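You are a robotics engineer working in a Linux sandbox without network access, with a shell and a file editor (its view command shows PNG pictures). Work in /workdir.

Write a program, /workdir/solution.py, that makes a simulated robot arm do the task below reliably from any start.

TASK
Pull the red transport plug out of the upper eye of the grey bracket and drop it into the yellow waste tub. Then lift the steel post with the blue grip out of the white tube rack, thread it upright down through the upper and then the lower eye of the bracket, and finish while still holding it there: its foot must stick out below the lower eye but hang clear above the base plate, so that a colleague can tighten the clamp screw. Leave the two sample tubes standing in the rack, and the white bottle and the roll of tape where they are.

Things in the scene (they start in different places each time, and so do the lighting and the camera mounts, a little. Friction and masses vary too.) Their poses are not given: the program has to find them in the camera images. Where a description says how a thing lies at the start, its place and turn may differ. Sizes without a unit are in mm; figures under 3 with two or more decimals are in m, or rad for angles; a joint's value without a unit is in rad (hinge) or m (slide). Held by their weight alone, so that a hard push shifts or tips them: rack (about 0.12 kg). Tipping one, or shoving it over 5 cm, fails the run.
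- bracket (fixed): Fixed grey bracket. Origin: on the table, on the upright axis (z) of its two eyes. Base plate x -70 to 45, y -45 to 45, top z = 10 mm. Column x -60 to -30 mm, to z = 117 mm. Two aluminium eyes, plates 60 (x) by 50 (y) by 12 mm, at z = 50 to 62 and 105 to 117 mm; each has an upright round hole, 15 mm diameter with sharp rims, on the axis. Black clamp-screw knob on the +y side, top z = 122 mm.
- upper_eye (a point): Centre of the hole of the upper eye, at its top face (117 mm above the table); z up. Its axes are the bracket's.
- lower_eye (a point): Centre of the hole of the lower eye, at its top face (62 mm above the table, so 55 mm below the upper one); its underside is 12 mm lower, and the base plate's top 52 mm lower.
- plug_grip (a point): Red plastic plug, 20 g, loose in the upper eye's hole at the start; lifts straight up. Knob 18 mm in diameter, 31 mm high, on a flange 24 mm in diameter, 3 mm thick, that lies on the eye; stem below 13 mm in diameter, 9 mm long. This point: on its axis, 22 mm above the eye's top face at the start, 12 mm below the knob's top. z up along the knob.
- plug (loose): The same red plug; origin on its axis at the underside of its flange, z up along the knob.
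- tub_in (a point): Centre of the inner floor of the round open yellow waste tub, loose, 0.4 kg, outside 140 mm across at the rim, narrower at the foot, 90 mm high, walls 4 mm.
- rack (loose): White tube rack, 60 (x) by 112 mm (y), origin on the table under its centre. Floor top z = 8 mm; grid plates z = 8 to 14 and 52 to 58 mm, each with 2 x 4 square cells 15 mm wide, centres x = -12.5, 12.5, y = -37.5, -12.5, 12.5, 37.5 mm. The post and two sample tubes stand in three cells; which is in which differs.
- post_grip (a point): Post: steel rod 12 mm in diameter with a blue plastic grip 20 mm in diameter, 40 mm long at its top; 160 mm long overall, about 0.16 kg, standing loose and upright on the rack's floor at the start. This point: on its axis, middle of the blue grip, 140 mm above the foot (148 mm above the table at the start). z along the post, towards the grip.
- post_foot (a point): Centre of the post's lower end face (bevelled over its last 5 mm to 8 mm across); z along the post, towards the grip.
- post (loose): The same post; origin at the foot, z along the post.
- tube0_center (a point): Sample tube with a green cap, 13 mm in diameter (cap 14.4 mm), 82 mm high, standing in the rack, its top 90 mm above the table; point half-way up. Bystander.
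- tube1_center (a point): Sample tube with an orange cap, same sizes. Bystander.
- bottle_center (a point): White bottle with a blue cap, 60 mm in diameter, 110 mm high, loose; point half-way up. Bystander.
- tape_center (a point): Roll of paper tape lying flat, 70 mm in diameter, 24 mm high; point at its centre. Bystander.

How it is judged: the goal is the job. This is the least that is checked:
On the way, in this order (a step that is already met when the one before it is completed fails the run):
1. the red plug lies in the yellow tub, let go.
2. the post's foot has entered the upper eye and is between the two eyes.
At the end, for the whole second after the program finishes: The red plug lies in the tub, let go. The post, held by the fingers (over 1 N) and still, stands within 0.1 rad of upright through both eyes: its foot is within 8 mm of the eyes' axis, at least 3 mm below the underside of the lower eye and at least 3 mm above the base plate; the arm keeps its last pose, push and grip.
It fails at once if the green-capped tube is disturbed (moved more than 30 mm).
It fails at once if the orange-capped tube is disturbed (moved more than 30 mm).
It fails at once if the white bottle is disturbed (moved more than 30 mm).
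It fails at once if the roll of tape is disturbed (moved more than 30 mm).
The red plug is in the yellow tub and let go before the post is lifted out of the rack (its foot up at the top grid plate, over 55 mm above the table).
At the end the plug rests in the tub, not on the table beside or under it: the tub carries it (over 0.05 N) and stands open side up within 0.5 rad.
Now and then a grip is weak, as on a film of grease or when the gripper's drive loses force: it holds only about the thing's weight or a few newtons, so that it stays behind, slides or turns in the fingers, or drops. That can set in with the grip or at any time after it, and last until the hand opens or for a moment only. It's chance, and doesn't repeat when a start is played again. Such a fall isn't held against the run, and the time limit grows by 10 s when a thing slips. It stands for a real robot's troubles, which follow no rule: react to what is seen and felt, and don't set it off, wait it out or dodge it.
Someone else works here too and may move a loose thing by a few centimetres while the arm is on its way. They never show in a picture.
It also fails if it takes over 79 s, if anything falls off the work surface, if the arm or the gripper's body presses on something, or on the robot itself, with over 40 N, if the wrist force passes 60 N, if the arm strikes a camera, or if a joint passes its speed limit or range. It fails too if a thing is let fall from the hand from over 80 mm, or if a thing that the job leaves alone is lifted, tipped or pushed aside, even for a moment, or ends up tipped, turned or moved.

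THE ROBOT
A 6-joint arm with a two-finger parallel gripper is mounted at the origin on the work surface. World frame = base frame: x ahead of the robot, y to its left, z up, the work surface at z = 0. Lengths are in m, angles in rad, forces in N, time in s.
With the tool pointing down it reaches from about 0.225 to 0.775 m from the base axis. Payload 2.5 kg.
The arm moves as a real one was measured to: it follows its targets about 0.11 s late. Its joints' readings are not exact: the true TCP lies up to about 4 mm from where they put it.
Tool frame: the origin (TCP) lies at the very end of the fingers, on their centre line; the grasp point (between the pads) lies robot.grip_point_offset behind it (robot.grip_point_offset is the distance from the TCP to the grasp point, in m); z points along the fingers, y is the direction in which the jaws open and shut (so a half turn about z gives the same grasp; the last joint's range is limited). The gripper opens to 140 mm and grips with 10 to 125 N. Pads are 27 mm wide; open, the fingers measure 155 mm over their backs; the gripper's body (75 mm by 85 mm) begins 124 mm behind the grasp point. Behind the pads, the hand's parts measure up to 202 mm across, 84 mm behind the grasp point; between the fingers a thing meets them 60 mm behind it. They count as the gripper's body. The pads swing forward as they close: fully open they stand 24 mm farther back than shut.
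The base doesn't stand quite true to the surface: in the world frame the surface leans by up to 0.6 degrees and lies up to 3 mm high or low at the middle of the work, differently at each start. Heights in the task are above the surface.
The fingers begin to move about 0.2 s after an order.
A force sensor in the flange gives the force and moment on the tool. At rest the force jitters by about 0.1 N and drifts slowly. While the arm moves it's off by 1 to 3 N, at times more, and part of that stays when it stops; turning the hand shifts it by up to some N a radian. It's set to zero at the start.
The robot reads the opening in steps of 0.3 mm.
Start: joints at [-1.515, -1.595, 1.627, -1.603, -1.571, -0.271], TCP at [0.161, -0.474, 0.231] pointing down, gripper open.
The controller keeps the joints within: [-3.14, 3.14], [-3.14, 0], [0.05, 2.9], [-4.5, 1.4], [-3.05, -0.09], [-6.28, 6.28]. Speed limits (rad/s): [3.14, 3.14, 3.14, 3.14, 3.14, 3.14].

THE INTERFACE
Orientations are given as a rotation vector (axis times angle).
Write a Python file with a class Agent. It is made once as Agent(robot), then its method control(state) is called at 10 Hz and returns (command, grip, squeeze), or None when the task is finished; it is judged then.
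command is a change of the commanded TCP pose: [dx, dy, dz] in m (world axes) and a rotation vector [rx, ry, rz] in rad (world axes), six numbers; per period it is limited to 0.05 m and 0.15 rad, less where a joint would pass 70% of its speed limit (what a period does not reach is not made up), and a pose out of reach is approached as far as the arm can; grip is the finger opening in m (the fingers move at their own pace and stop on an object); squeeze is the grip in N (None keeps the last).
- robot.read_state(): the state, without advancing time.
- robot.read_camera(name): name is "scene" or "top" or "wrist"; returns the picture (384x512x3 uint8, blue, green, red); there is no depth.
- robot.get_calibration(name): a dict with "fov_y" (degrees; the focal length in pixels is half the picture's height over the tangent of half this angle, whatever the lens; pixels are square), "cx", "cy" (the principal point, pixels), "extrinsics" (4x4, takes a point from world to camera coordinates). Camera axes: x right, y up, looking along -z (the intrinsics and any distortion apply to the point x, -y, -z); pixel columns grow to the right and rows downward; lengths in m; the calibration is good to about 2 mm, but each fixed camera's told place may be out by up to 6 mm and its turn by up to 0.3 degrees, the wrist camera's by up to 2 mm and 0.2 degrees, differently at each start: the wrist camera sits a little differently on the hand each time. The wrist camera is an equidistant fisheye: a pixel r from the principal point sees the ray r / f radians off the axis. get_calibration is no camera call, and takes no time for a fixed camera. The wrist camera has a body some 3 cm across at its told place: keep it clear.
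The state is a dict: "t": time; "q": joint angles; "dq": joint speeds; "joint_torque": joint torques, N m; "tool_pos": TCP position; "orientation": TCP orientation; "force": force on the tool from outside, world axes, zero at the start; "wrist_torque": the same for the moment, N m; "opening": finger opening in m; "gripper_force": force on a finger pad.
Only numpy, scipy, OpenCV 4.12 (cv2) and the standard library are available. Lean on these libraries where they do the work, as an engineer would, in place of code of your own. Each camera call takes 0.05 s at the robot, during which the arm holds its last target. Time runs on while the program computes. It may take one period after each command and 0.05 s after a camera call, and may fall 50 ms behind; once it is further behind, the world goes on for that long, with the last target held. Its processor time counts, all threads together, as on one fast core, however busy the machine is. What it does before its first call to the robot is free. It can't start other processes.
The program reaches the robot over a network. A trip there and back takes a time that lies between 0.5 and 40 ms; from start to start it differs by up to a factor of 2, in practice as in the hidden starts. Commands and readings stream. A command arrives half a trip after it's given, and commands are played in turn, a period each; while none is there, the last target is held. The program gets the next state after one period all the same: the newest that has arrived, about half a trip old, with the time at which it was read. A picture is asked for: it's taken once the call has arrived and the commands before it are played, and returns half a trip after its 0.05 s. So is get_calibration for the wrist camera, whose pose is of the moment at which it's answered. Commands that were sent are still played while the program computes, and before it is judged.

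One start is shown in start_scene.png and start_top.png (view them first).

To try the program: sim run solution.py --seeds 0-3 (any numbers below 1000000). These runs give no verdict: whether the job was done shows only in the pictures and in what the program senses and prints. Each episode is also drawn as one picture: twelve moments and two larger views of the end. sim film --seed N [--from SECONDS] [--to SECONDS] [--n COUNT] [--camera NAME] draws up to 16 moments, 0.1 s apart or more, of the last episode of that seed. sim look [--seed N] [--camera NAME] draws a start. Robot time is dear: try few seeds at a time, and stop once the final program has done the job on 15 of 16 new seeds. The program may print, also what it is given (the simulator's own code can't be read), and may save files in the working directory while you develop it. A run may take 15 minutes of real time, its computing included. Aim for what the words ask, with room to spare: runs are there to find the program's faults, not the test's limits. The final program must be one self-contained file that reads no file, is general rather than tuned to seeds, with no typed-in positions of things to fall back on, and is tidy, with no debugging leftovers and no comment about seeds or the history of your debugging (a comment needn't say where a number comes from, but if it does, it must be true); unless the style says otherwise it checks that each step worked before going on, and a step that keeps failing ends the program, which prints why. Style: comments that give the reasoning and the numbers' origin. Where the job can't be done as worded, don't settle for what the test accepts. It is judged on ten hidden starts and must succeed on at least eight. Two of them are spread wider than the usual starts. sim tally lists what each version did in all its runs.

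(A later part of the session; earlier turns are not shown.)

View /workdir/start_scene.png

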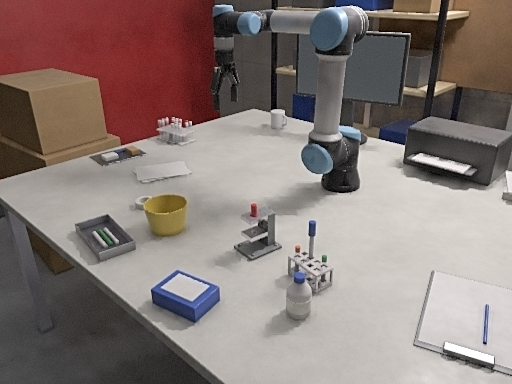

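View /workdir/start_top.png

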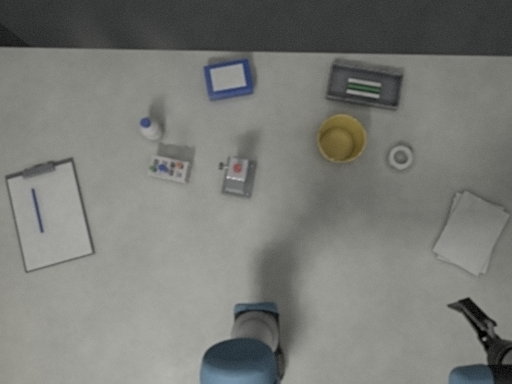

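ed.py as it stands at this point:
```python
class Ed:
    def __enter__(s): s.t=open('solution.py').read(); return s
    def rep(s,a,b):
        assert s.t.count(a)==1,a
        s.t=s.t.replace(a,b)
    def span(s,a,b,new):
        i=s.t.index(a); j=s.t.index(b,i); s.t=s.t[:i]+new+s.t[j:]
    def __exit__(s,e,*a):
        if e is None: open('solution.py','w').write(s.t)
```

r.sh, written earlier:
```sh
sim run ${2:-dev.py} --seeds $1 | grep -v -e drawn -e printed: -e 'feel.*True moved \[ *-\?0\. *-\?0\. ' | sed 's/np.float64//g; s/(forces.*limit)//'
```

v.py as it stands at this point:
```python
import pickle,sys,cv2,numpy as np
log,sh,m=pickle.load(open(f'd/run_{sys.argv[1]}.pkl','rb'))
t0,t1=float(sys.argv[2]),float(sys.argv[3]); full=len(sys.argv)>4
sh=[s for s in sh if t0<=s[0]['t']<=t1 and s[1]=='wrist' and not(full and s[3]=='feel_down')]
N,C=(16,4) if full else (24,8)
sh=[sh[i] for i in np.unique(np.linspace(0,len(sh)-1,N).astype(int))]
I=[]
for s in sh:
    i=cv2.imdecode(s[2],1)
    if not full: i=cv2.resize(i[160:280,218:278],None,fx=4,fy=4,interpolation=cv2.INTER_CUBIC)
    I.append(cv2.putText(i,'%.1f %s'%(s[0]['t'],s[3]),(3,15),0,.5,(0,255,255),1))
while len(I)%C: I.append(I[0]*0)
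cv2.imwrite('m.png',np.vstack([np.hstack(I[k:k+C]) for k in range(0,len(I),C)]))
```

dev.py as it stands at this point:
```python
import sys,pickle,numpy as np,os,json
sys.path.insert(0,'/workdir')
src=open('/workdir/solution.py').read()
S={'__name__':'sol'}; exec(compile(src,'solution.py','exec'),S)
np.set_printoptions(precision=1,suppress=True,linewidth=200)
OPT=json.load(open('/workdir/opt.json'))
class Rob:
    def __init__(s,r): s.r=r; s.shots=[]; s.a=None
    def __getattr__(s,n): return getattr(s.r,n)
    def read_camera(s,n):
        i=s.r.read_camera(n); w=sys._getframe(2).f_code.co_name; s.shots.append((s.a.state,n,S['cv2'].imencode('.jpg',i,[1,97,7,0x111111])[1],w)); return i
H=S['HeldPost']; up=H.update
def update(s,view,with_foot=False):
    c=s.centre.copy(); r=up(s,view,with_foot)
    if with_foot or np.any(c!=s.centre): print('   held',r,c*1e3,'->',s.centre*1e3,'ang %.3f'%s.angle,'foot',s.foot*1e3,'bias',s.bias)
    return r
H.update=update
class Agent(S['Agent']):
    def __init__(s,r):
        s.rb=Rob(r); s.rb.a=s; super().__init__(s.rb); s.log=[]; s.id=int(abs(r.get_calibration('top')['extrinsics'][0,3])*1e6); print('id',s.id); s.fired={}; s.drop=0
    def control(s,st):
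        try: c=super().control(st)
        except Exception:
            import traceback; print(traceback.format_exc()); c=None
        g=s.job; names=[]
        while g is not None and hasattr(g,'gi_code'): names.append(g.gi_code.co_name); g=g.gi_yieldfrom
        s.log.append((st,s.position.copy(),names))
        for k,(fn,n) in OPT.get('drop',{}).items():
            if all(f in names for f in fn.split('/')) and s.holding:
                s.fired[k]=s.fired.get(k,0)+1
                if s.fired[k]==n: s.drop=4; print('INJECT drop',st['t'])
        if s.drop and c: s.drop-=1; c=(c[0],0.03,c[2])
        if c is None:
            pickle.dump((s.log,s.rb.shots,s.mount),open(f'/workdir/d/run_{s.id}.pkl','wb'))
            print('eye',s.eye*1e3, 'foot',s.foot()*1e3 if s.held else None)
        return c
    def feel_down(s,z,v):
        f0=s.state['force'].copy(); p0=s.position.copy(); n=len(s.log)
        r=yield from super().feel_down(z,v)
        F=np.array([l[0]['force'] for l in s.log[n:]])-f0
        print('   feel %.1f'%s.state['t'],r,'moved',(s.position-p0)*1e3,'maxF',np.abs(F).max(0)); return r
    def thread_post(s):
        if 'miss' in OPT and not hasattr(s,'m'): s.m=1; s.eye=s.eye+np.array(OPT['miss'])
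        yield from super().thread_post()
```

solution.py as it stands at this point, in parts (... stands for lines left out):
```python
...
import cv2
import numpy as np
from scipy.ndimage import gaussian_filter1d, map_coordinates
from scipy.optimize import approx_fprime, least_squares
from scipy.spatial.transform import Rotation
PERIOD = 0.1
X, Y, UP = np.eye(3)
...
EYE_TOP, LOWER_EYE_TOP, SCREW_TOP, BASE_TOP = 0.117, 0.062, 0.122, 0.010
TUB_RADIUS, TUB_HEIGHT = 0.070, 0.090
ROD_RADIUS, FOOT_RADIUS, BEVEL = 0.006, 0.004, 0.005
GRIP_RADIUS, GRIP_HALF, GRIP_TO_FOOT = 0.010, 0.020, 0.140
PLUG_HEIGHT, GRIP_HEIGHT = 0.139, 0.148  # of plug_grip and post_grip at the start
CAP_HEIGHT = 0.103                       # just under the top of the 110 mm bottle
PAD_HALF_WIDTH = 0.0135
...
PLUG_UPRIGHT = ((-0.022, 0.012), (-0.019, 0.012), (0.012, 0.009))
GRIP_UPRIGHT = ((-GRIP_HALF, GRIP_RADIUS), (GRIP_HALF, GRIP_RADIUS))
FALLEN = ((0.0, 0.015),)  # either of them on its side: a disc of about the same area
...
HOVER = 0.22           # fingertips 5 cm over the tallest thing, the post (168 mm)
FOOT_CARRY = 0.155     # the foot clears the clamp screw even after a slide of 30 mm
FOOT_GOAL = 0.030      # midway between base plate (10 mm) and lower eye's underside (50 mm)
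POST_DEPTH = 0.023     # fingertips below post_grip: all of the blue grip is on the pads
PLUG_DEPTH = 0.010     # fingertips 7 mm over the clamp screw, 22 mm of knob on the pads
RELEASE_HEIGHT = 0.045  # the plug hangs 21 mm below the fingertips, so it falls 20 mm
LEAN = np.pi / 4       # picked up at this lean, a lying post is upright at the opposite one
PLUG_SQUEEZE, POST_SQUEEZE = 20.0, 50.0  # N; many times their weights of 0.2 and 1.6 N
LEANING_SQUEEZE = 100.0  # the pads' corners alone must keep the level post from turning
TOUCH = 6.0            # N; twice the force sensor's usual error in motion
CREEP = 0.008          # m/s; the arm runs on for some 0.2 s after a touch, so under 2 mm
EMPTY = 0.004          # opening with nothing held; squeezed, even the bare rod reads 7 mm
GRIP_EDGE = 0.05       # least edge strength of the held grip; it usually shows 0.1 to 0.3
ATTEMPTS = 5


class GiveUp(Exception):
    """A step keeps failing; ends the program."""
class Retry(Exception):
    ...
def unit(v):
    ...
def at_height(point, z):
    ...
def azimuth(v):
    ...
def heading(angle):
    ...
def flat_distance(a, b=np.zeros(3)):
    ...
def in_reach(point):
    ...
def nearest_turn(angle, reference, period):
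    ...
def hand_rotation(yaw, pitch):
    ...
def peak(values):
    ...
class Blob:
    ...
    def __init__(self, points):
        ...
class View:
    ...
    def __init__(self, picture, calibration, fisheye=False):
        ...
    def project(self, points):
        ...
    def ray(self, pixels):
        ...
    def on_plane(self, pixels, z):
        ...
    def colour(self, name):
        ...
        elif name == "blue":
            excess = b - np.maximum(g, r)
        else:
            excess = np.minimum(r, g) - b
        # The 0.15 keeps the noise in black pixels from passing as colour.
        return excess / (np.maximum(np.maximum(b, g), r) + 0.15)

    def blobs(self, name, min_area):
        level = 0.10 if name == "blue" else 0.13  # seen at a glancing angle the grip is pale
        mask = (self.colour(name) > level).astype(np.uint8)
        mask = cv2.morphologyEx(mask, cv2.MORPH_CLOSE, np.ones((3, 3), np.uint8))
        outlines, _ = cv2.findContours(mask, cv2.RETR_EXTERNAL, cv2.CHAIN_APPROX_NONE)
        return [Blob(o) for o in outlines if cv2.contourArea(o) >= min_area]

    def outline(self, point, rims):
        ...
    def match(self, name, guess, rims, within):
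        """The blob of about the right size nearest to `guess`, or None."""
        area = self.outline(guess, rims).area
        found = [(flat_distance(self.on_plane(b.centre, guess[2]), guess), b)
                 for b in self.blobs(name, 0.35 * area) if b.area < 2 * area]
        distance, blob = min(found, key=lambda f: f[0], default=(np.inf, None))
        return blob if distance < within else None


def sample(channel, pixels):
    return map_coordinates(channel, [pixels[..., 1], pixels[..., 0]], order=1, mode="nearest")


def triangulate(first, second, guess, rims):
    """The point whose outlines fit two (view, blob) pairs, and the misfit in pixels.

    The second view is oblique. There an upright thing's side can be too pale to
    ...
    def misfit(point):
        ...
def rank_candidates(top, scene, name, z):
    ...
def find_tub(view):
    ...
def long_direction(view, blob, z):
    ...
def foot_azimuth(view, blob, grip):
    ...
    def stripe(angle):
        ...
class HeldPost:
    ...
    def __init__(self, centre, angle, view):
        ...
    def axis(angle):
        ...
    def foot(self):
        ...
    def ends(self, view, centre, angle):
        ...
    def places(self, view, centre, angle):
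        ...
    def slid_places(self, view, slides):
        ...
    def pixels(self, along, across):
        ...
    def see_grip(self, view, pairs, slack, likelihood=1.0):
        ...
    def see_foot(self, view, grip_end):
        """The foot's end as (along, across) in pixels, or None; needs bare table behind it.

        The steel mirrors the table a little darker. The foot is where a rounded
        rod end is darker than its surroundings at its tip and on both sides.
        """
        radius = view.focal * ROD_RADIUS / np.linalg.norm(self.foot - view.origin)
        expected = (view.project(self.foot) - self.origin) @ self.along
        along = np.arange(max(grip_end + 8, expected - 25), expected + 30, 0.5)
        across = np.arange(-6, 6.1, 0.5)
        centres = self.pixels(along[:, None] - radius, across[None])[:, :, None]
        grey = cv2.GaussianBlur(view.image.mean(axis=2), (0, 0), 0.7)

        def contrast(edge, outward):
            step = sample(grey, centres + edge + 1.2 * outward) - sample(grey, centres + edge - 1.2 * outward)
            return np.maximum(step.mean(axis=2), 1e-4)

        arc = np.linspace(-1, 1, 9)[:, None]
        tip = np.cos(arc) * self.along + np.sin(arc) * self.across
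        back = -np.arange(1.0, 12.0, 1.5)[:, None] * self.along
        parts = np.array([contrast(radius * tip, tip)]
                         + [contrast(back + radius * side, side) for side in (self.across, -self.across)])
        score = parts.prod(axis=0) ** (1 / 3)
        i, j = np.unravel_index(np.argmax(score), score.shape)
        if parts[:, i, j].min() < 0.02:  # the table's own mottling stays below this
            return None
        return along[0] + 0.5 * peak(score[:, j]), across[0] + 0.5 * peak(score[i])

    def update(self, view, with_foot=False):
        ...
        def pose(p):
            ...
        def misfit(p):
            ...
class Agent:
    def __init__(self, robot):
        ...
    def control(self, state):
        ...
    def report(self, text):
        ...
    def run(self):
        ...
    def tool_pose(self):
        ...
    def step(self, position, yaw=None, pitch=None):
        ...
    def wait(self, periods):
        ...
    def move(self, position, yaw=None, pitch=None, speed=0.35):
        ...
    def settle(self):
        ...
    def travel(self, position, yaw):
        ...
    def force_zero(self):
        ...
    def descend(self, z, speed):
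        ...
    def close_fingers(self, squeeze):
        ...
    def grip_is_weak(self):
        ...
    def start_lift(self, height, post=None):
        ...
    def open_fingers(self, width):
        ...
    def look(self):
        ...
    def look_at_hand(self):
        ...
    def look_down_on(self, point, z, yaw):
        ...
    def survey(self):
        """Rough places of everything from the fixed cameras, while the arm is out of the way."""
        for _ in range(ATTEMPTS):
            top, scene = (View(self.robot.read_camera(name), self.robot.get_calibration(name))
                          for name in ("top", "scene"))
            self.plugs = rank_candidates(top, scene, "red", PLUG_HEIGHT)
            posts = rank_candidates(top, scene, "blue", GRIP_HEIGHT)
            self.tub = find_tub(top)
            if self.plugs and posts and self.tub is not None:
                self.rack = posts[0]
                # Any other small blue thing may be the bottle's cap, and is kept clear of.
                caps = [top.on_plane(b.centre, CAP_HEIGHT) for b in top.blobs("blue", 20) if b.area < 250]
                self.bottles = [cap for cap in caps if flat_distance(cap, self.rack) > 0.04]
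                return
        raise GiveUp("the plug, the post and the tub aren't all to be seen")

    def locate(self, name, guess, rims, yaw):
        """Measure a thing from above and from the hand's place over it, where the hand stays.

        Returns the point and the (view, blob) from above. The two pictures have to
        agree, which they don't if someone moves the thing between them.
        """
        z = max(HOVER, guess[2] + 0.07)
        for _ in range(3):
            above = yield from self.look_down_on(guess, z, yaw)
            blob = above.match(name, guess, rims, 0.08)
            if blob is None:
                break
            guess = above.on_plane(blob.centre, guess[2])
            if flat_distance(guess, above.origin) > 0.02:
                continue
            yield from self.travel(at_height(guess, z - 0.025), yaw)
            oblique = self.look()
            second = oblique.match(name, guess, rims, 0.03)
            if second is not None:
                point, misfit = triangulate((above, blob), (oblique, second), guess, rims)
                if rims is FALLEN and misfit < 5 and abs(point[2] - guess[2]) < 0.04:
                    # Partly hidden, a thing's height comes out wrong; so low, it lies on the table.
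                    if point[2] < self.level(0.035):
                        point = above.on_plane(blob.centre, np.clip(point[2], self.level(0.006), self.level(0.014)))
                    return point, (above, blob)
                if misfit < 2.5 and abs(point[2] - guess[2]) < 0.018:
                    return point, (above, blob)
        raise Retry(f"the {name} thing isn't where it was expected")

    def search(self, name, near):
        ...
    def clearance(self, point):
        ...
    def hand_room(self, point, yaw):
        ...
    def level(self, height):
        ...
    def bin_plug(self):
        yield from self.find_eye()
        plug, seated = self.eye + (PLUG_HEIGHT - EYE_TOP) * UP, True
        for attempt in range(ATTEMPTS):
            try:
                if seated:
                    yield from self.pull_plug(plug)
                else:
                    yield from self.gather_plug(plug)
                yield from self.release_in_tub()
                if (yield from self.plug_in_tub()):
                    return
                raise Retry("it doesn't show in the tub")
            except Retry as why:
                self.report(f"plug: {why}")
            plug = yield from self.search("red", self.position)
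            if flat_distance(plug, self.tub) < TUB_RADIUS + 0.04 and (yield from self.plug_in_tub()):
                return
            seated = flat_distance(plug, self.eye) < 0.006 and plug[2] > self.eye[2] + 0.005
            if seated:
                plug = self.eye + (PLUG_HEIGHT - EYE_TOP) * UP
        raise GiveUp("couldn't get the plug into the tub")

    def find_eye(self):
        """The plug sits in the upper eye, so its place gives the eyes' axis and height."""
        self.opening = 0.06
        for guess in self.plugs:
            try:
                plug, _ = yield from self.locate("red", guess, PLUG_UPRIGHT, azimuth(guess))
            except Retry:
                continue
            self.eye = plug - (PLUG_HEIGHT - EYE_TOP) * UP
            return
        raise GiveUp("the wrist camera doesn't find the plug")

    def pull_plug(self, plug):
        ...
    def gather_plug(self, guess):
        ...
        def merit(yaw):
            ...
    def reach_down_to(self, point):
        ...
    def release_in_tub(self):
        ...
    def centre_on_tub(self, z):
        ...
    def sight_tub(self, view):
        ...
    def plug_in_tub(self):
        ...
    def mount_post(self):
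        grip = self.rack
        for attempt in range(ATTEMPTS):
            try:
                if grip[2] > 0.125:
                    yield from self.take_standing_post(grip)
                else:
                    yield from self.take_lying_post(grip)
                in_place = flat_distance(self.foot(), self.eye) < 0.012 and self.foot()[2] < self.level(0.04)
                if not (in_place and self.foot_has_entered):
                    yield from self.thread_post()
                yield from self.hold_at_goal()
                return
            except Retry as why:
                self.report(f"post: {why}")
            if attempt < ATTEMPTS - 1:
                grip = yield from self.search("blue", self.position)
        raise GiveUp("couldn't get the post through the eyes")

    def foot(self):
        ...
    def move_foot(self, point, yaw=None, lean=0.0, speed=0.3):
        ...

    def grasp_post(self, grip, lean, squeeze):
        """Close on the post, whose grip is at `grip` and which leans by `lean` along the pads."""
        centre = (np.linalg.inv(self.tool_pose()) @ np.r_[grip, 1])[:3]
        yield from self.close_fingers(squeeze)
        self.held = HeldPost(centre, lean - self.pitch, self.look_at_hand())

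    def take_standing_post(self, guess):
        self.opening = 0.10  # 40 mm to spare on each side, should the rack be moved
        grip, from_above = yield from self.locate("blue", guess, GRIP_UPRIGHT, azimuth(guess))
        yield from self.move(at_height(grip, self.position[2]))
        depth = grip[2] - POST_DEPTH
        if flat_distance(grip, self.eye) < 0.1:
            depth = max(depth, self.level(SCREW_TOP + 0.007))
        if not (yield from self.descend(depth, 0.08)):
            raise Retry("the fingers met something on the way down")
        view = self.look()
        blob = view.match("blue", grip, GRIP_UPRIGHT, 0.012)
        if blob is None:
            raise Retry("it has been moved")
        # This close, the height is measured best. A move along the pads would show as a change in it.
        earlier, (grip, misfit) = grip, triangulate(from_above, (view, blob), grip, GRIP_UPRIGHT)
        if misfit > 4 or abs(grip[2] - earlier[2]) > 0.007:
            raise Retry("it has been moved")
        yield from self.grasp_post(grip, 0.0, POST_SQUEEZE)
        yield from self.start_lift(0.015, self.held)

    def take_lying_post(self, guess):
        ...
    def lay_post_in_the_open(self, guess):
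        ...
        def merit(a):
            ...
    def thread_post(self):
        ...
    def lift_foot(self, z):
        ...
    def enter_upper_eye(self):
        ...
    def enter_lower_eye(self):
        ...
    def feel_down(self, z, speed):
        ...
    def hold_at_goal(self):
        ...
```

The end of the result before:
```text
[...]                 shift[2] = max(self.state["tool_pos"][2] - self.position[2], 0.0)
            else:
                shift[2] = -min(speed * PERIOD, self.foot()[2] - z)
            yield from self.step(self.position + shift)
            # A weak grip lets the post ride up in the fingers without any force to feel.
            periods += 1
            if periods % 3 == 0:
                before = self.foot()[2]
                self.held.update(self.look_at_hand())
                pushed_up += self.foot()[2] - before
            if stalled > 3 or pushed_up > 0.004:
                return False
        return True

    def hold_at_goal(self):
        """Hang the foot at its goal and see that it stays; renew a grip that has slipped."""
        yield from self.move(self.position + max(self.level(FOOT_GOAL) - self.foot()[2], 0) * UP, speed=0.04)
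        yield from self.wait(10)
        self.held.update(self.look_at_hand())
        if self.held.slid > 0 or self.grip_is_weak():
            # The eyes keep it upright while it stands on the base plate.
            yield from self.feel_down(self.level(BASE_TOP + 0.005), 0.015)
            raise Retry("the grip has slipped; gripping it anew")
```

```bash
cd /workdir; python3 - <<'E'
from ed import Ed
with Ed() as e:
    e.rep("# the table's own mottling stays below this","# under 2 % of the table's brightness is no edge")
    e.rep('''        for attempt in range(ATTEMPTS):
            try:
                if seated:''','''        for _ in range(ATTEMPTS):
            try:
                if seated:''')
E
sh r.sh 100-107 solution.py; sh r.sh 108-115 solution.py; ls -t pics | head -20
```

```text
seed 100: ran (35.43 s, 0.09 s of it while the program computed)
  peaks : {'wrist_N': 3.11, 'joint_speed': 0.31}
     13.4 s  the plug lies in the tub
     34.1 s  done: the post is held through both eyes
seed 101: ran (35.99 s)
  peaks : {'wrist_N': 2.92, 'joint_speed': 0.34}
     13.0 s  the plug lies in the tub
     34.6 s  done: the post is held through both eyes
seed 102: ran (47.95 s)
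  peaks : {'wrist_N': 2.84, 'joint_speed': 0.31}; upsets: ['tub was moved 26 mm at 20.2 s']
      5.5 s  plug: the grip is weak
     12.1 s  plug: the grip is weak
     26.5 s  the plug lies in the tub
     46.6 s  done: the post is held through both eyes
seed 103: ran (36.04 s)
  peaks : {'wrist_N': 3.31, 'joint_speed': 0.29}; upsets: ['tub was moved 18 mm at 6.9 s']
     13.4 s  the plug lies in the tub
     34.7 s  done: the post is held through both eyes
seed 104: ran (35.61 s, 0.14 s of it while the program computed)
  peaks : {'wrist_N': 2.72, 'joint_speed': 0.38}
     13.5 s  the plug lies in the tub
     34.3 s  done: the post is held through both eyes
seed 105: ran (36.09 s)
  peaks : {'wrist_N': 3.39, 'joint_speed': 0.45}; upsets: ['tub was moved 29 mm at 8.8 s']
     14.0 s  the plug lies in the tub
     34.7 s  done: the post is held through both eyes
seed 106: ran (52.35 s)
  peaks : {'wrist_N': 1.59, 'joint_speed': 0.38}
     13.0 s  the plug lies in the tub
     17.1 s  post: it has been moved
     25.8 s  post: the blue thing isn't where it was expected
     34.2 s  post: the blue thing isn't where it was expected
     42.6 s  post: the blue thing isn't where it was expected
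     51.0 s  post: the blue thing isn't where it was expected
     51.0 s  giving up: couldn't get the post through the eyes
seed 107: ran (34.32 s)
  peaks : {'wrist_N': 2.79, 'joint_speed': 0.34}
     12.3 s  the plug lies in the tub
     33.0 s  done: the post is held through both eyes
8 run
seed 108: ran (35.65 s)
  peaks : {'wrist_N': 2.96, 'joint_speed': 0.29}; upsets: ['tub was moved 27 mm at 6.4 s']
     12.8 s  the plug lies in the tub
     34.3 s  done: the post is held through both eyes
seed 109: ran (34.69 s)
  peaks : {'wrist_N': 3.37, 'joint_speed': 0.32}
     12.6 s  the plug lies in the tub
     33.3 s  done: the post is held through both eyes
seed 110: ran (34.44 s)
  peaks : {'wrist_N': 3.28, 'joint_speed': 0.33}
     12.7 s  the plug lies in the tub
     33.1 s  done: the post is held through both eyes
seed 111: ran (34.49 s)
  peaks : {'wrist_N': 2.6, 'joint_speed': 0.29}
     12.7 s  the plug lies in the tub
     33.1 s  done: the post is held through both eyes
seed 112: ran (37.17 s)
  peaks : {'wrist_N': 3.21, 'joint_speed': 0.58}
     13.8 s  the plug lies in the tub
     35.8 s  done: the post is held through both eyes
seed 113: ran (34.73 s)
  peaks : {'wrist_N': 3.37, 'joint_speed': 0.48}
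     13.4 s  the plug lies in the tub
     33.4 s  done: the post is held through both eyes
seed 114: ran (34.97 s)
  peaks : {'wrist_N': 2.56, 'joint_speed': 0.45}
     13.4 s  the plug lies in the tub
     33.6 s  done: the post is held through both eyes
seed 115: ran (34.04 s)
  peaks : {'wrist_N': 2.91, 'joint_speed': 0.28}
     12.7 s  the plug lies in the tub
     32.7 s  done: the post is held through both eyes
8 run
film_82_115.png
film_82_114.png
film_82_113.png
film_82_112.png
film_82_111.png
film_82_110.png
film_82_109.png
film_82_108.png
film_74_107.png
film_74_106.png
film_74_105.png
film_74_104.png
film_74_103.png
film_74_102.png
film_74_101.png
film_74_100.png
film_66_28.png
part_1_33.png
film_65_35.png
film_64_34.png
```

```bash
cd /workdir; echo '{}' > opt.json; sed -i 's/^        if c is None:$/        if c is None or st["t"]>OPT.get("stop",99):\n            c=None/' dev.py; echo '{"stop":26}' > opt.json; sh r.sh 106 | tee o.txt; id=$(awk '/ id /{print $2}' o.txt); python3 - $id <<'E'
import pickle,sys,numpy as np
from solution import *
log,sh,m=pickle.load(open(f'd/run_{sys.argv[1]}.pkl','rb')); I=[]
for st,n,i,w in sh:
    if st['t']>13.5:
        im=cv2.imdecode(i,1); v=View(im,m,True)
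        for b in v.blobs('blue',30): cv2.polylines(im,[b.hull.astype(np.int32)],True,(0,255,0))
        I.append(cv2.putText(cv2.resize(im[60:290,180:340],None,fx=2.5,fy=2.5),'%.1f'%st['t'],(3,15),0,.6,(0,255,255)))
I=(I+[I[0]*0]*10)[:10]; cv2.imwrite('m.png',np.vstack([np.hstack(I[:5]),np.hstack(I[5:])]))
E
```

View /workdir/m.png

```text
seed 106: ran (27.32 s)
  peaks : {'wrist_N': 1.59, 'joint_speed': 0.38}
    id 26998
     13.0 s  the plug lies in the tub
     17.1 s  post: it has been moved
     25.8 s  post: the blue thing isn't where it was expected
    eye [537.1  72.9 112.4] foot None
1 run
```

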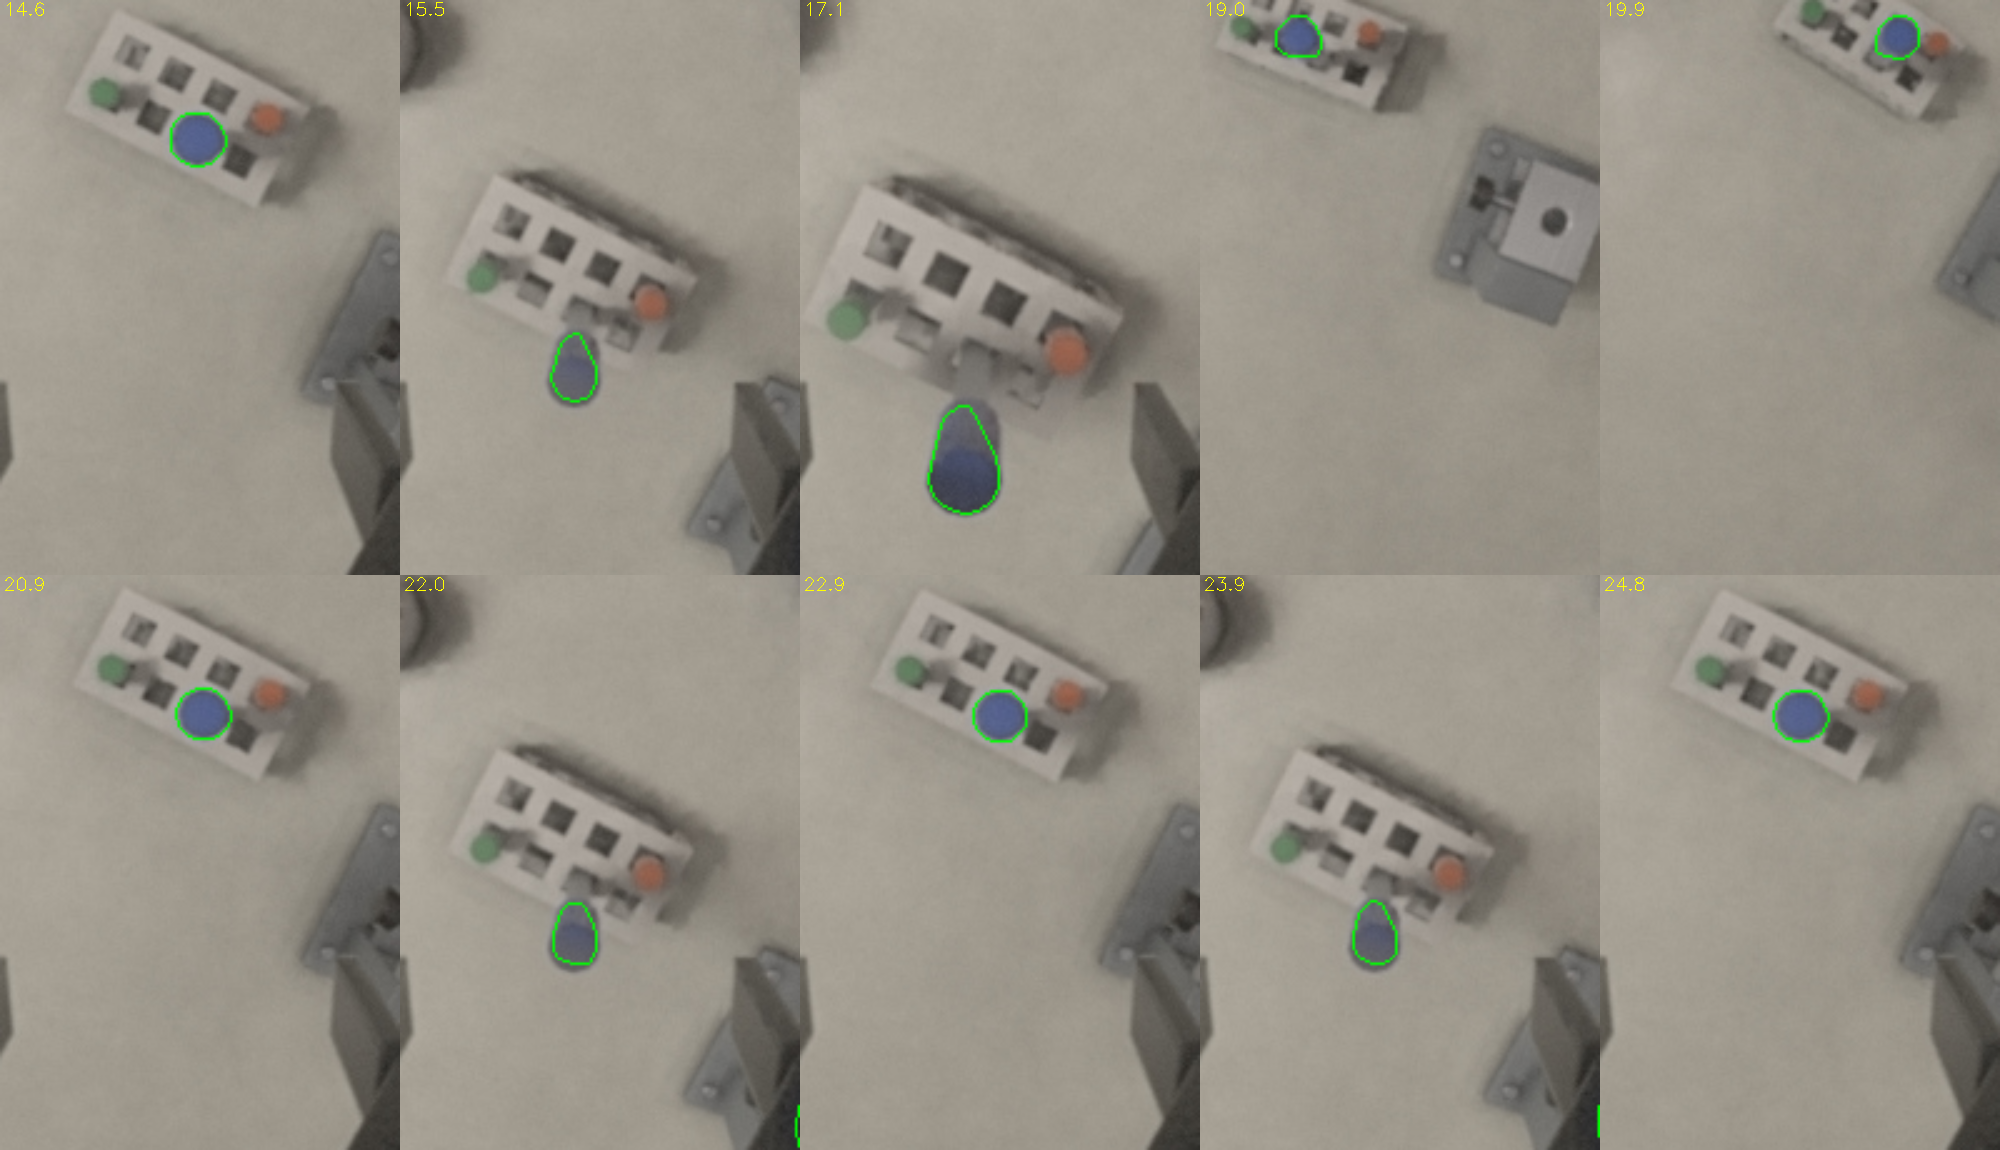

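```bash
cd /workdir; python3 - <<'E'
from ed import Ed
with Ed() as e:
    e.rep('''    def blobs(self, name, min_area):
        level = 0.10 if name == "blue" else 0.13  # seen at a glancing angle the grip is pale
        mask = (self.colour(name) > level)''','''    def blobs(self, name, min_area, share=1.0):
        """The patches of a colour, with the least strength that counts scaled by `share`."""
        level = 0.10 if name == "blue" else 0.13  # seen at a glancing angle the grip is pale
        mask = (self.colour(name) > share * level)''')
    e.span("        found = [(flat_distance(self.on_plane","\n\ndef sample",'''        for share in (1.0, 0.6):  # haze and shadow together can wash a colour out
            found = [(flat_distance(self.on_plane(b.centre, guess[2]), guess), b)
                     for b in self.blobs(name, 0.35 * area, share) if b.area < 2 * area]
            distance, blob = min(found, key=lambda f: f[0], default=(np.inf, None))
            if distance < within:
                return blob
        return None
''')
    e.rep("if misfit < 2.5 and abs(point[2] - guess[2]) < 0.018:","if misfit < 4 and abs(point[2] - guess[2]) < UNMOVED:")
    e.rep("EMPTY = 0.004 ","UNMOVED = 0.025        # a poor outline puts a height out by 10 mm, a thing moved 15 mm by over 30\nEMPTY = 0.004 ")
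    e.rep('''            self.eye = plug - (PLUG_HEIGHT - EYE_TOP) * UP
''','''            # The table's height and lean and the arm's error together rarely exceed 7 mm.
            self.eye = at_height(plug, EYE_TOP + np.clip(plug[2] - PLUG_HEIGHT, -0.007, 0.007))
''')
    e.span("    def take_standing_post","        yield from self.move(at_height(grip, self.position[2]))\n        depth",'''    def on_its_floor(self, grip, tolerance):
        """Keep a standing post's height within `tolerance` of what rack or base plate give it.

        One that is far off stands on something else and keeps its measured height.
        """
        usual = self.level(GRIP_HEIGHT)
        if abs(grip[2] - usual) > 0.035:
            return grip
        return at_height(grip, np.clip(grip[2], usual - tolerance, usual + tolerance))

    def take_standing_post(self, guess):
        self.opening = 0.10  # 40 mm to spare on each side, should the rack be moved
        grip, from_above = yield from self.locate("blue", self.on_its_floor(guess, 0.0), GRIP_UPRIGHT, azimuth(guess))
        grip = self.on_its_floor(grip, 0.005)  # the table's lean over half a metre
''')
    e.rep("abs(grip[2] - earlier[2]) > 0.007:","abs(grip[2] - earlier[2]) > UNMOVED:")
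    e.rep("self.grasp_post(grip, 0.0, POST_SQUEEZE)","self.grasp_post(self.on_its_floor(grip, 0.005), 0.0, POST_SQUEEZE)")
t=open('dev.py').read()
t+='''    def hold_at_goal(s):
        yield from super().hold_at_goal()
        if OPT.get('gap'):
            z=s.position[2]; ok=yield from s.descend(z-.03,.008); print('   gap to base plate mm',ok,(z-s.position[2]+.0015)*1e3)
'''
open('dev.py','w').write(t)
E
echo '{"gap":1}' > opt.json; sh r.sh 106;  sh r.sh 9; sh r.sh 36-37
```

```text
seed 106: ran (37.5 s)
  peaks : {'wrist_N': 11.31, 'joint_speed': 0.38}
    id 26998
     13.0 s  the plug lies in the tub
       held True [  0.    0.  -31.5] -> [  0.    0.2 -31.7] ang 0.000 foot [ -0.    0.2 108.3] bias [ 2.4 -1.1]
       gap to base plate mm False 17.154931749494047
     36.2 s  done: the post is held through both eyes
    eye [537.1  72.9 112.4] foot [537.1  72.9   9.8]
1 run
seed 9: ran (40.58 s)
  peaks : {'wrist_N': 9.98, 'joint_speed': 0.5}; upsets: ['tub was moved 22 mm at 9.6 s']
    id 1769
     14.7 s  the plug lies in the tub
       held True [  0.    0.2 -23. ] -> [  0.1   1.6 -23. ] ang 0.008 foot [ -1.    1.6 117. ] bias [ 4.  -0.4]
       gap to base plate mm False 17.95269136796368
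     39.3 s  done: the post is held through both eyes
    eye [472.8 356.5 113.1] foot [472.8 356.5   9.7]
1 run
seed 36: ran (38.12 s)
  peaks : {'wrist_N': 6.46, 'joint_speed': 0.37}
    id 33027
     13.9 s  the plug lies in the tub
       held True [  0.    0.3 -24.1] -> [  0.2   0.8 -24.3] ang 0.009 foot [ -1.1   0.8 115.6] bias [ 4.6 -0.3]
       gap to base plate mm False 20.5525256621846
     36.8 s  done: the post is held through both eyes
    eye [660.3 186.  117.1] foot [660.3 186.   11. ]
seed 37: ran (38.7 s)
  peaks : {'wrist_N': 6.82, 'joint_speed': 0.44}
    id 7638
     14.3 s  the plug lies in the tub
       held True [  0.    0.2 -24.3] -> [  0.3   0.7 -24.7] ang 0.009 foot [ -1.    0.7 115.3] bias [ 3.9 -0.6]
       gap to base plate mm False 19.835131399565512
     37.4 s  done: the post is held through both eyes
    eye [520.7 287.2 111.2] foot [520.7 287.2   5.8]
2 run
```

```bash
cd /workdir; awk 'length>120' solution.py; sh r.sh 200-207 solution.py; sh r.sh 208-215 solution.py; python3 - <<'E'
import glob,cv2,numpy as np
I=[]
for s in range(200,216):
    i=cv2.imread(glob.glob(f'pics/film_*_{s}.png')[0]); I.append(cv2.putText(cv2.resize(i[675:1125,:600],(500,375)),str(s),(5,40),0,.8,(0,255,255),2))
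cv2.imwrite('m.png',np.vstack([np.hstack(I[k*4:k*4+4]) for k in range(4)]))
E
```

View /workdir/m.png

```text
seed 200: ran (38.71 s)
  peaks : {'wrist_N': 2.7, 'joint_speed': 0.47}
     13.5 s  the plug lies in the tub
     24.8 s  post: its foot doesn't show; going by feel
     37.4 s  done: the post is held through both eyes
seed 201: ran (36.59 s)
  peaks : {'wrist_N': 2.62, 'joint_speed': 0.45}
     12.9 s  the plug lies in the tub
     35.2 s  done: the post is held through both eyes
seed 202: ran (36.59 s)
  peaks : {'wrist_N': 2.49, 'joint_speed': 0.42}
     13.4 s  the plug lies in the tub
     35.2 s  done: the post is held through both eyes
seed 203: ran (36.02 s)
  peaks : {'wrist_N': 2.38, 'joint_speed': 0.39}; upsets: ['tub was moved 23 mm at 8.8 s']
     13.8 s  the plug lies in the tub
     34.7 s  done: the post is held through both eyes
seed 204: ran (35.9 s)
  peaks : {'wrist_N': 2.55, 'joint_speed': 0.39}
     12.7 s  the plug lies in the tub
     34.5 s  done: the post is held through both eyes
seed 205: ran (34.86 s)
  peaks : {'wrist_N': 2.77, 'joint_speed': 0.28}; upsets: ['tub was moved 21 mm at 7.4 s']
     12.7 s  the plug lies in the tub
     33.5 s  done: the post is held through both eyes
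seed 206: ran (34.87 s)
  peaks : {'wrist_N': 2.31, 'joint_speed': 0.36}; upsets: ['tub was moved 22 mm at 8.9 s']
     13.9 s  the plug lies in the tub
     33.5 s  done: the post is held through both eyes
seed 207: ran (44.12 s)
  peaks : {'wrist_N': 2.76, 'joint_speed': 0.44}; upsets: ['tub was moved 16 mm at 7.7 s']
     14.2 s  the plug lies in the tub
     19.6 s  post: the grip is weak
     42.8 s  done: the post is held through both eyes
8 run
seed 208: ran (34.43 s)
  peaks : {'wrist_N': 4.19, 'joint_speed': 0.37}
     12.9 s  the plug lies in the tub
     33.1 s  done: the post is held through both eyes
seed 209: ran (35.78 s)
  peaks : {'wrist_N': 2.55, 'joint_speed': 0.5}
     13.9 s  the plug lies in the tub
     34.4 s  done: the post is held through both eyes
seed 210: ran (35.23 s, 0.05 s of it while the program computed)
  peaks : {'wrist_N': 2.95, 'joint_speed': 0.31}; upsets: ['tub was moved 23 mm at 7.7 s']
     13.0 s  the plug lies in the tub
     33.9 s  done: the post is held through both eyes
seed 211: ran (35.04 s)
  peaks : {'wrist_N': 2.98, 'joint_speed': 0.38}; upsets: ['tub was moved 22 mm at 9.2 s']
     14.3 s  the plug lies in the tub
     33.7 s  done: the post is held through both eyes
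seed 212: ran (34.69 s)
  peaks : {'wrist_N': 2.88, 'joint_speed': 0.26}
     11.8 s  the plug lies in the tub
     33.3 s  done: the post is held through both eyes
seed 213: ran (33.9 s)
  peaks : {'wrist_N': 3.08, 'joint_speed': 0.31}
     12.7 s  the plug lies in the tub
     32.5 s  done: the post is held through both eyes
seed 214: ran (35.55 s)
  peaks : {'wrist_N': 3.83, 'joint_speed': 0.5}; upsets: ['tub was moved 24 mm at 7.7 s']
     14.0 s  the plug lies in the tub
     34.2 s  done: the post is held through both eyes
seed 215: ran (34.76 s)
  peaks : {'wrist_N': 2.65, 'joint_speed': 0.33}; upsets: ['tub was moved 25 mm at 2.8 s']
     12.9 s  the plug lies in the tub
     33.4 s  done: the post is held through both eyes
8 run
```

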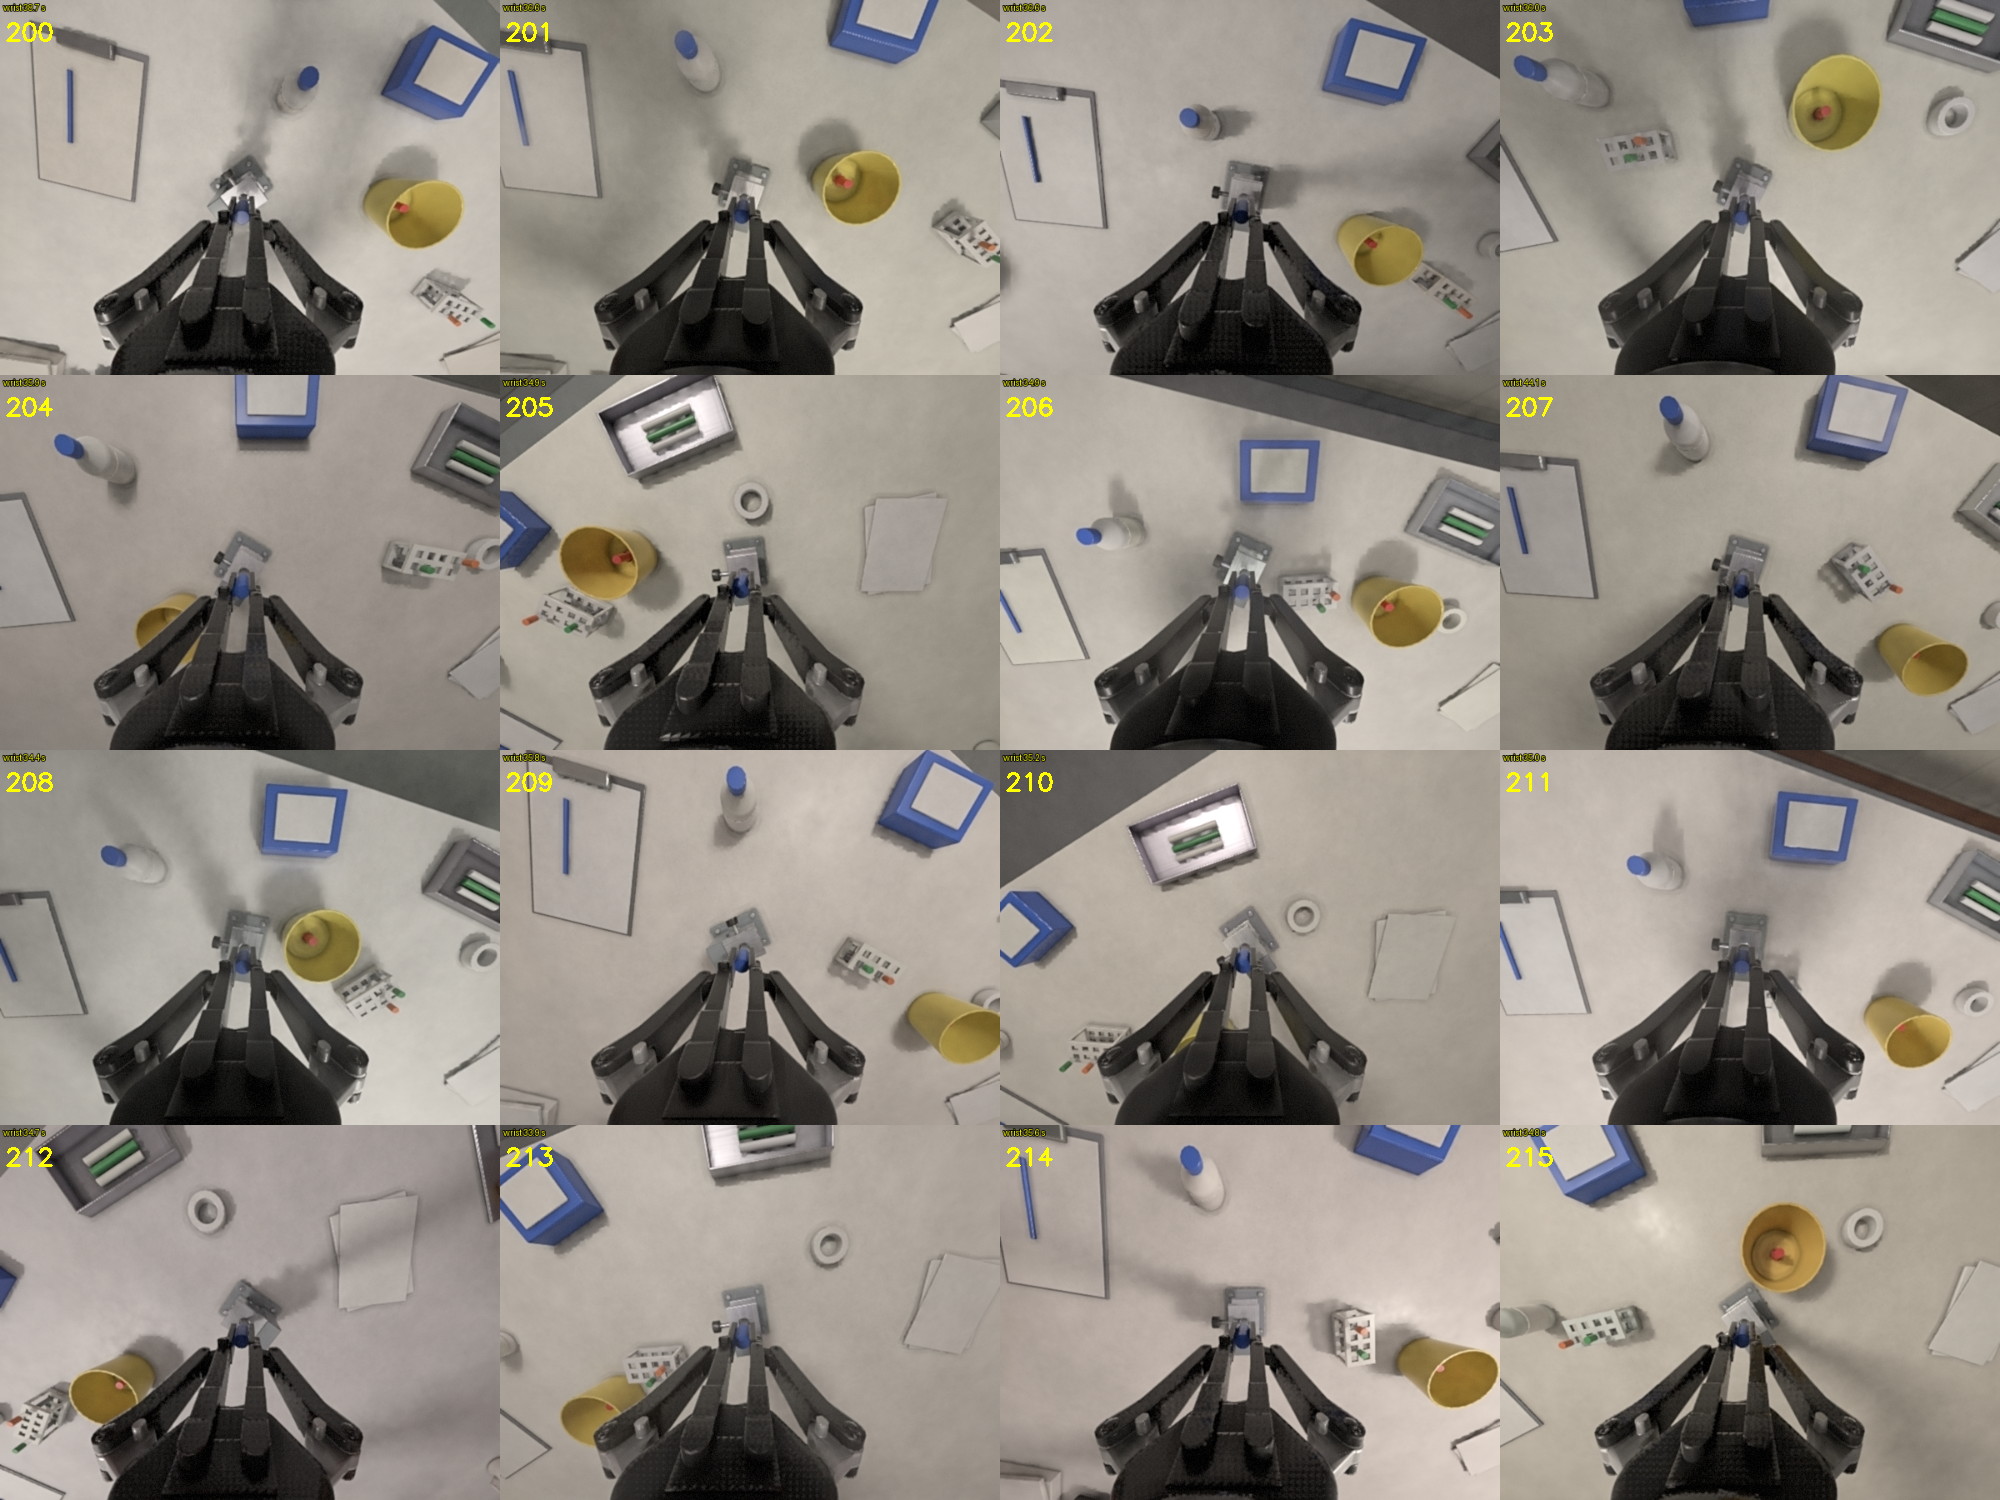

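```bash
cd /workdir; sim tally | tail -25; rm -rf d __pycache__ a.py b.py c.py e.py f.py g.py h.py i.py v.py tl.py ed.py vis.py dev.py probe.py grab.py r.sh opt.json o.txt g.txt m.png m2.png; ls; grep -n -i -E 'seed|debug|open\(|pickle' solution.py; wc -l solution.py
```

```text
version 1, probe.py: 1 runs, on seeds 0; peak wrist force 0 N, highest fall 0 mm, largest shift of a thing to be left alone 0 mm
version 2, probe.py: 2 runs, on seeds 0-1; peak wrist force 2 N, highest fall 17 mm, largest shift of a thing to be left alone 0 mm
version 3, grab.py: 16 runs, on seeds 0-15; peak wrist force 0 N, highest fall 0 mm, largest shift of a thing to be left alone 0 mm
version 4, probe.py: 3 runs, on seeds 0-2; peak wrist force 4 N, highest fall 18 mm, largest shift of a thing to be left alone 0 mm
version 5, dev.py: 4 runs, on seeds 0-3; peak wrist force 5 N, highest fall 9 mm, largest shift of a thing to be left alone 0 mm
version 6, dev.py: 13 runs, on seeds 1,4-15; peak wrist force 21 N, highest fall 13 mm, largest shift of a thing to be left alone 0 mm
version 7, dev.py: 27 runs, on seeds 2-5,16-35; peak wrist force 59 N, highest fall 137 mm, largest shift of a thing to be left alone 79 mm
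version 8, solution.py: 16 runs, on seeds 100-115; peak wrist force 3 N, highest fall 12 mm, largest shift of a thing to be left alone 0 mm
version 9, dev.py: 1 runs, on seeds 106; peak wrist force 2 N, highest fall 9 mm, largest shift of a thing to be left alone 0 mm
version 10, dev.py: 4 runs, on seeds 9,36-37,106; peak wrist force 11 N, highest fall 10 mm, largest shift of a thing to be left alone 0 mm
version 11, solution.py as it stands: 16 runs, on seeds 200-215; peak wrist force 4 N, highest fall 12 mm, largest shift of a thing to be left alone 0 mm
pics
solution.py
start_scene.png
start_top.png
825:        spot, to_foot = yield from self.lay_post_in_the_open(guess)
837:    def lay_post_in_the_open(self, guess):
963 solution.py
```

```bash
cd /workdir; python3 - <<'E'
import glob,cv2,numpy as np,re
F=sorted((int(m[1]),int(m[2]),f) for f in glob.glob('pics/film_*') if (m:=re.search(r'film_(\d+)_(\d+)',f)))
F=[f for f in F if 39<f[0]<=66]; I=[]
for n,s,f in F:
    i=cv2.imread(f); a=i[80:200,40:240]; b=i[450+80:450+200,940:1140]
    I.append(cv2.putText(np.hstack([a,b]),f'{n}/{s}',(3,115),0,.5,(0,255,255),1))
print(len(I)); I+=[I[0]*0]*(-len(I)%4)
cv2.imwrite('/tmp/m.png',cv2.resize(np.vstack([np.hstack(I[k:k+4]) for k in range(0,len(I),4)]),None,fx=1.3,fy=1.3))
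E
```

View /tmp/m.png

```text
27
```

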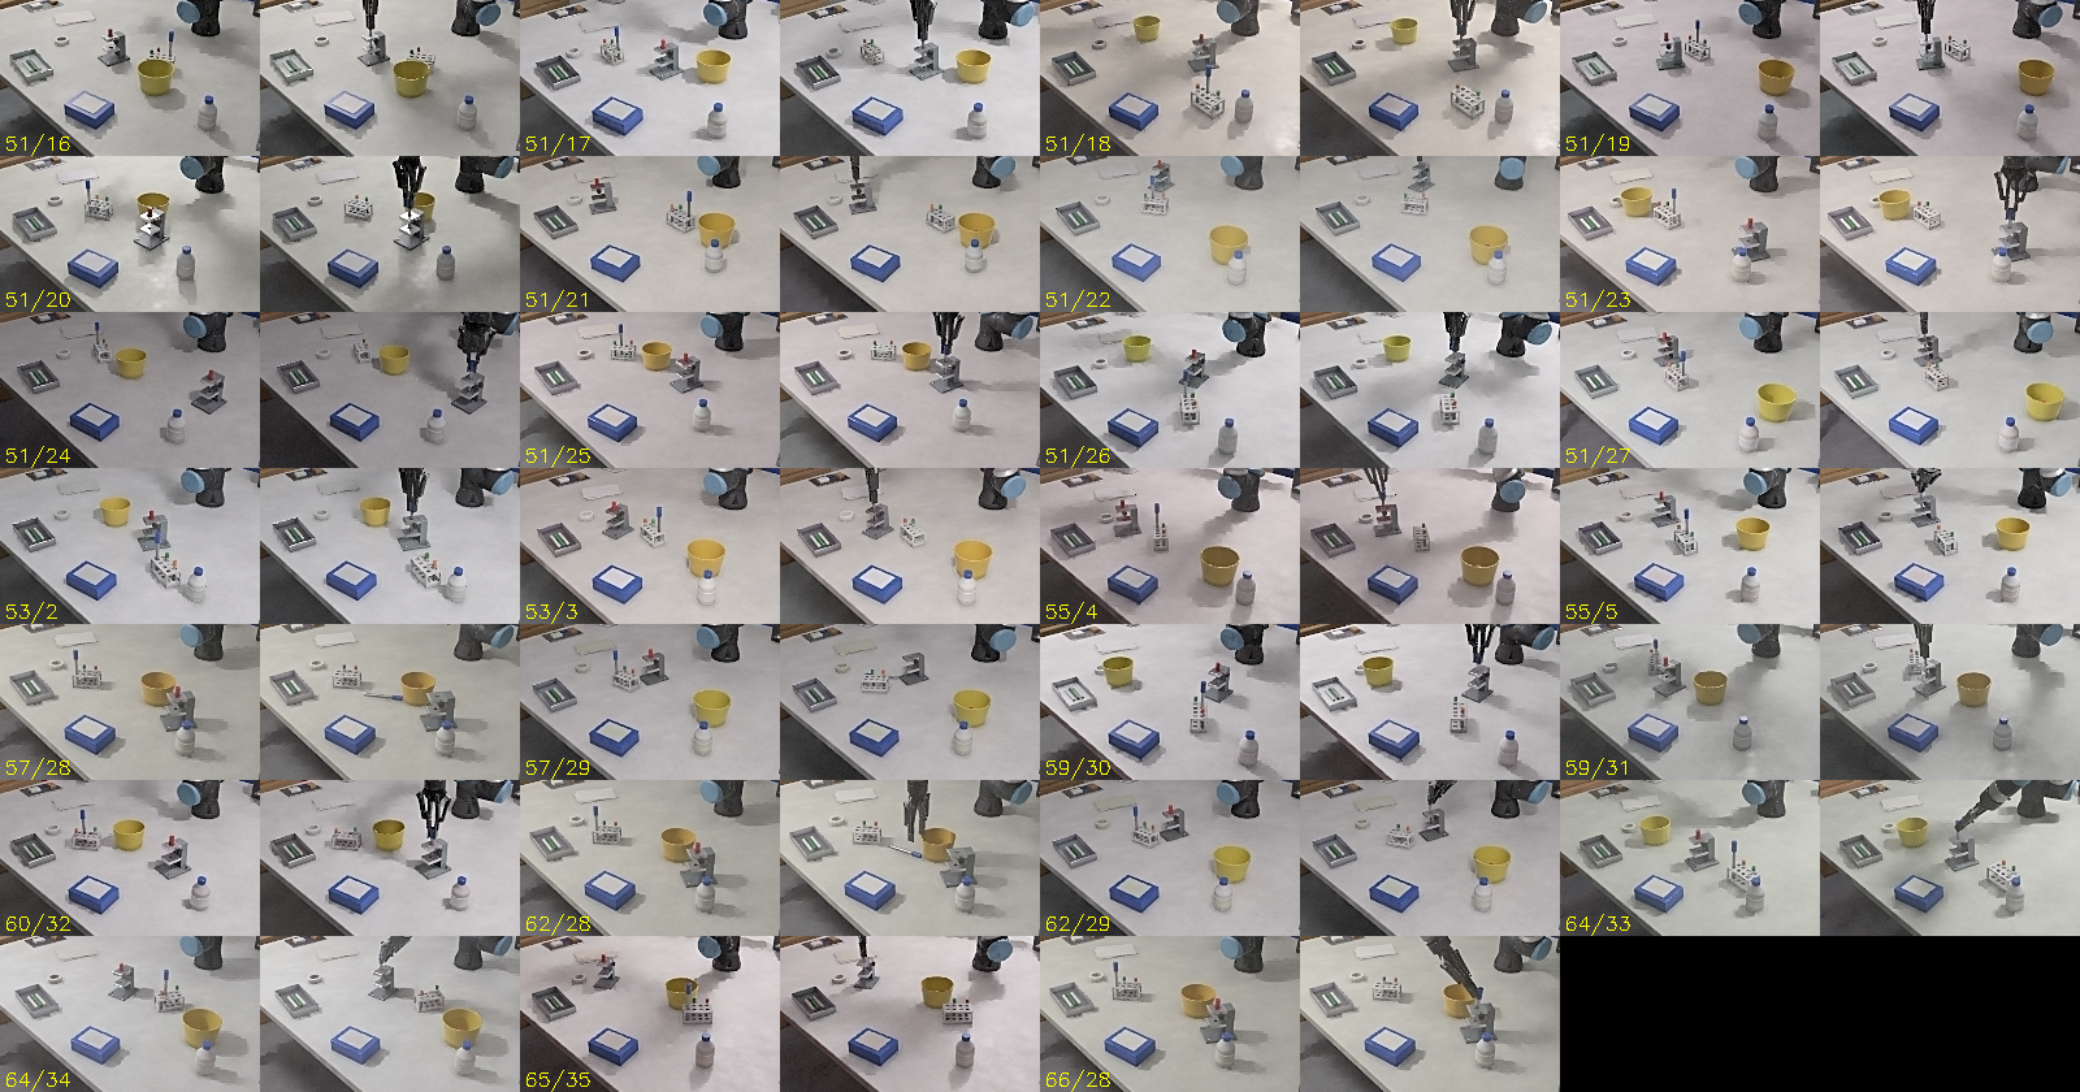

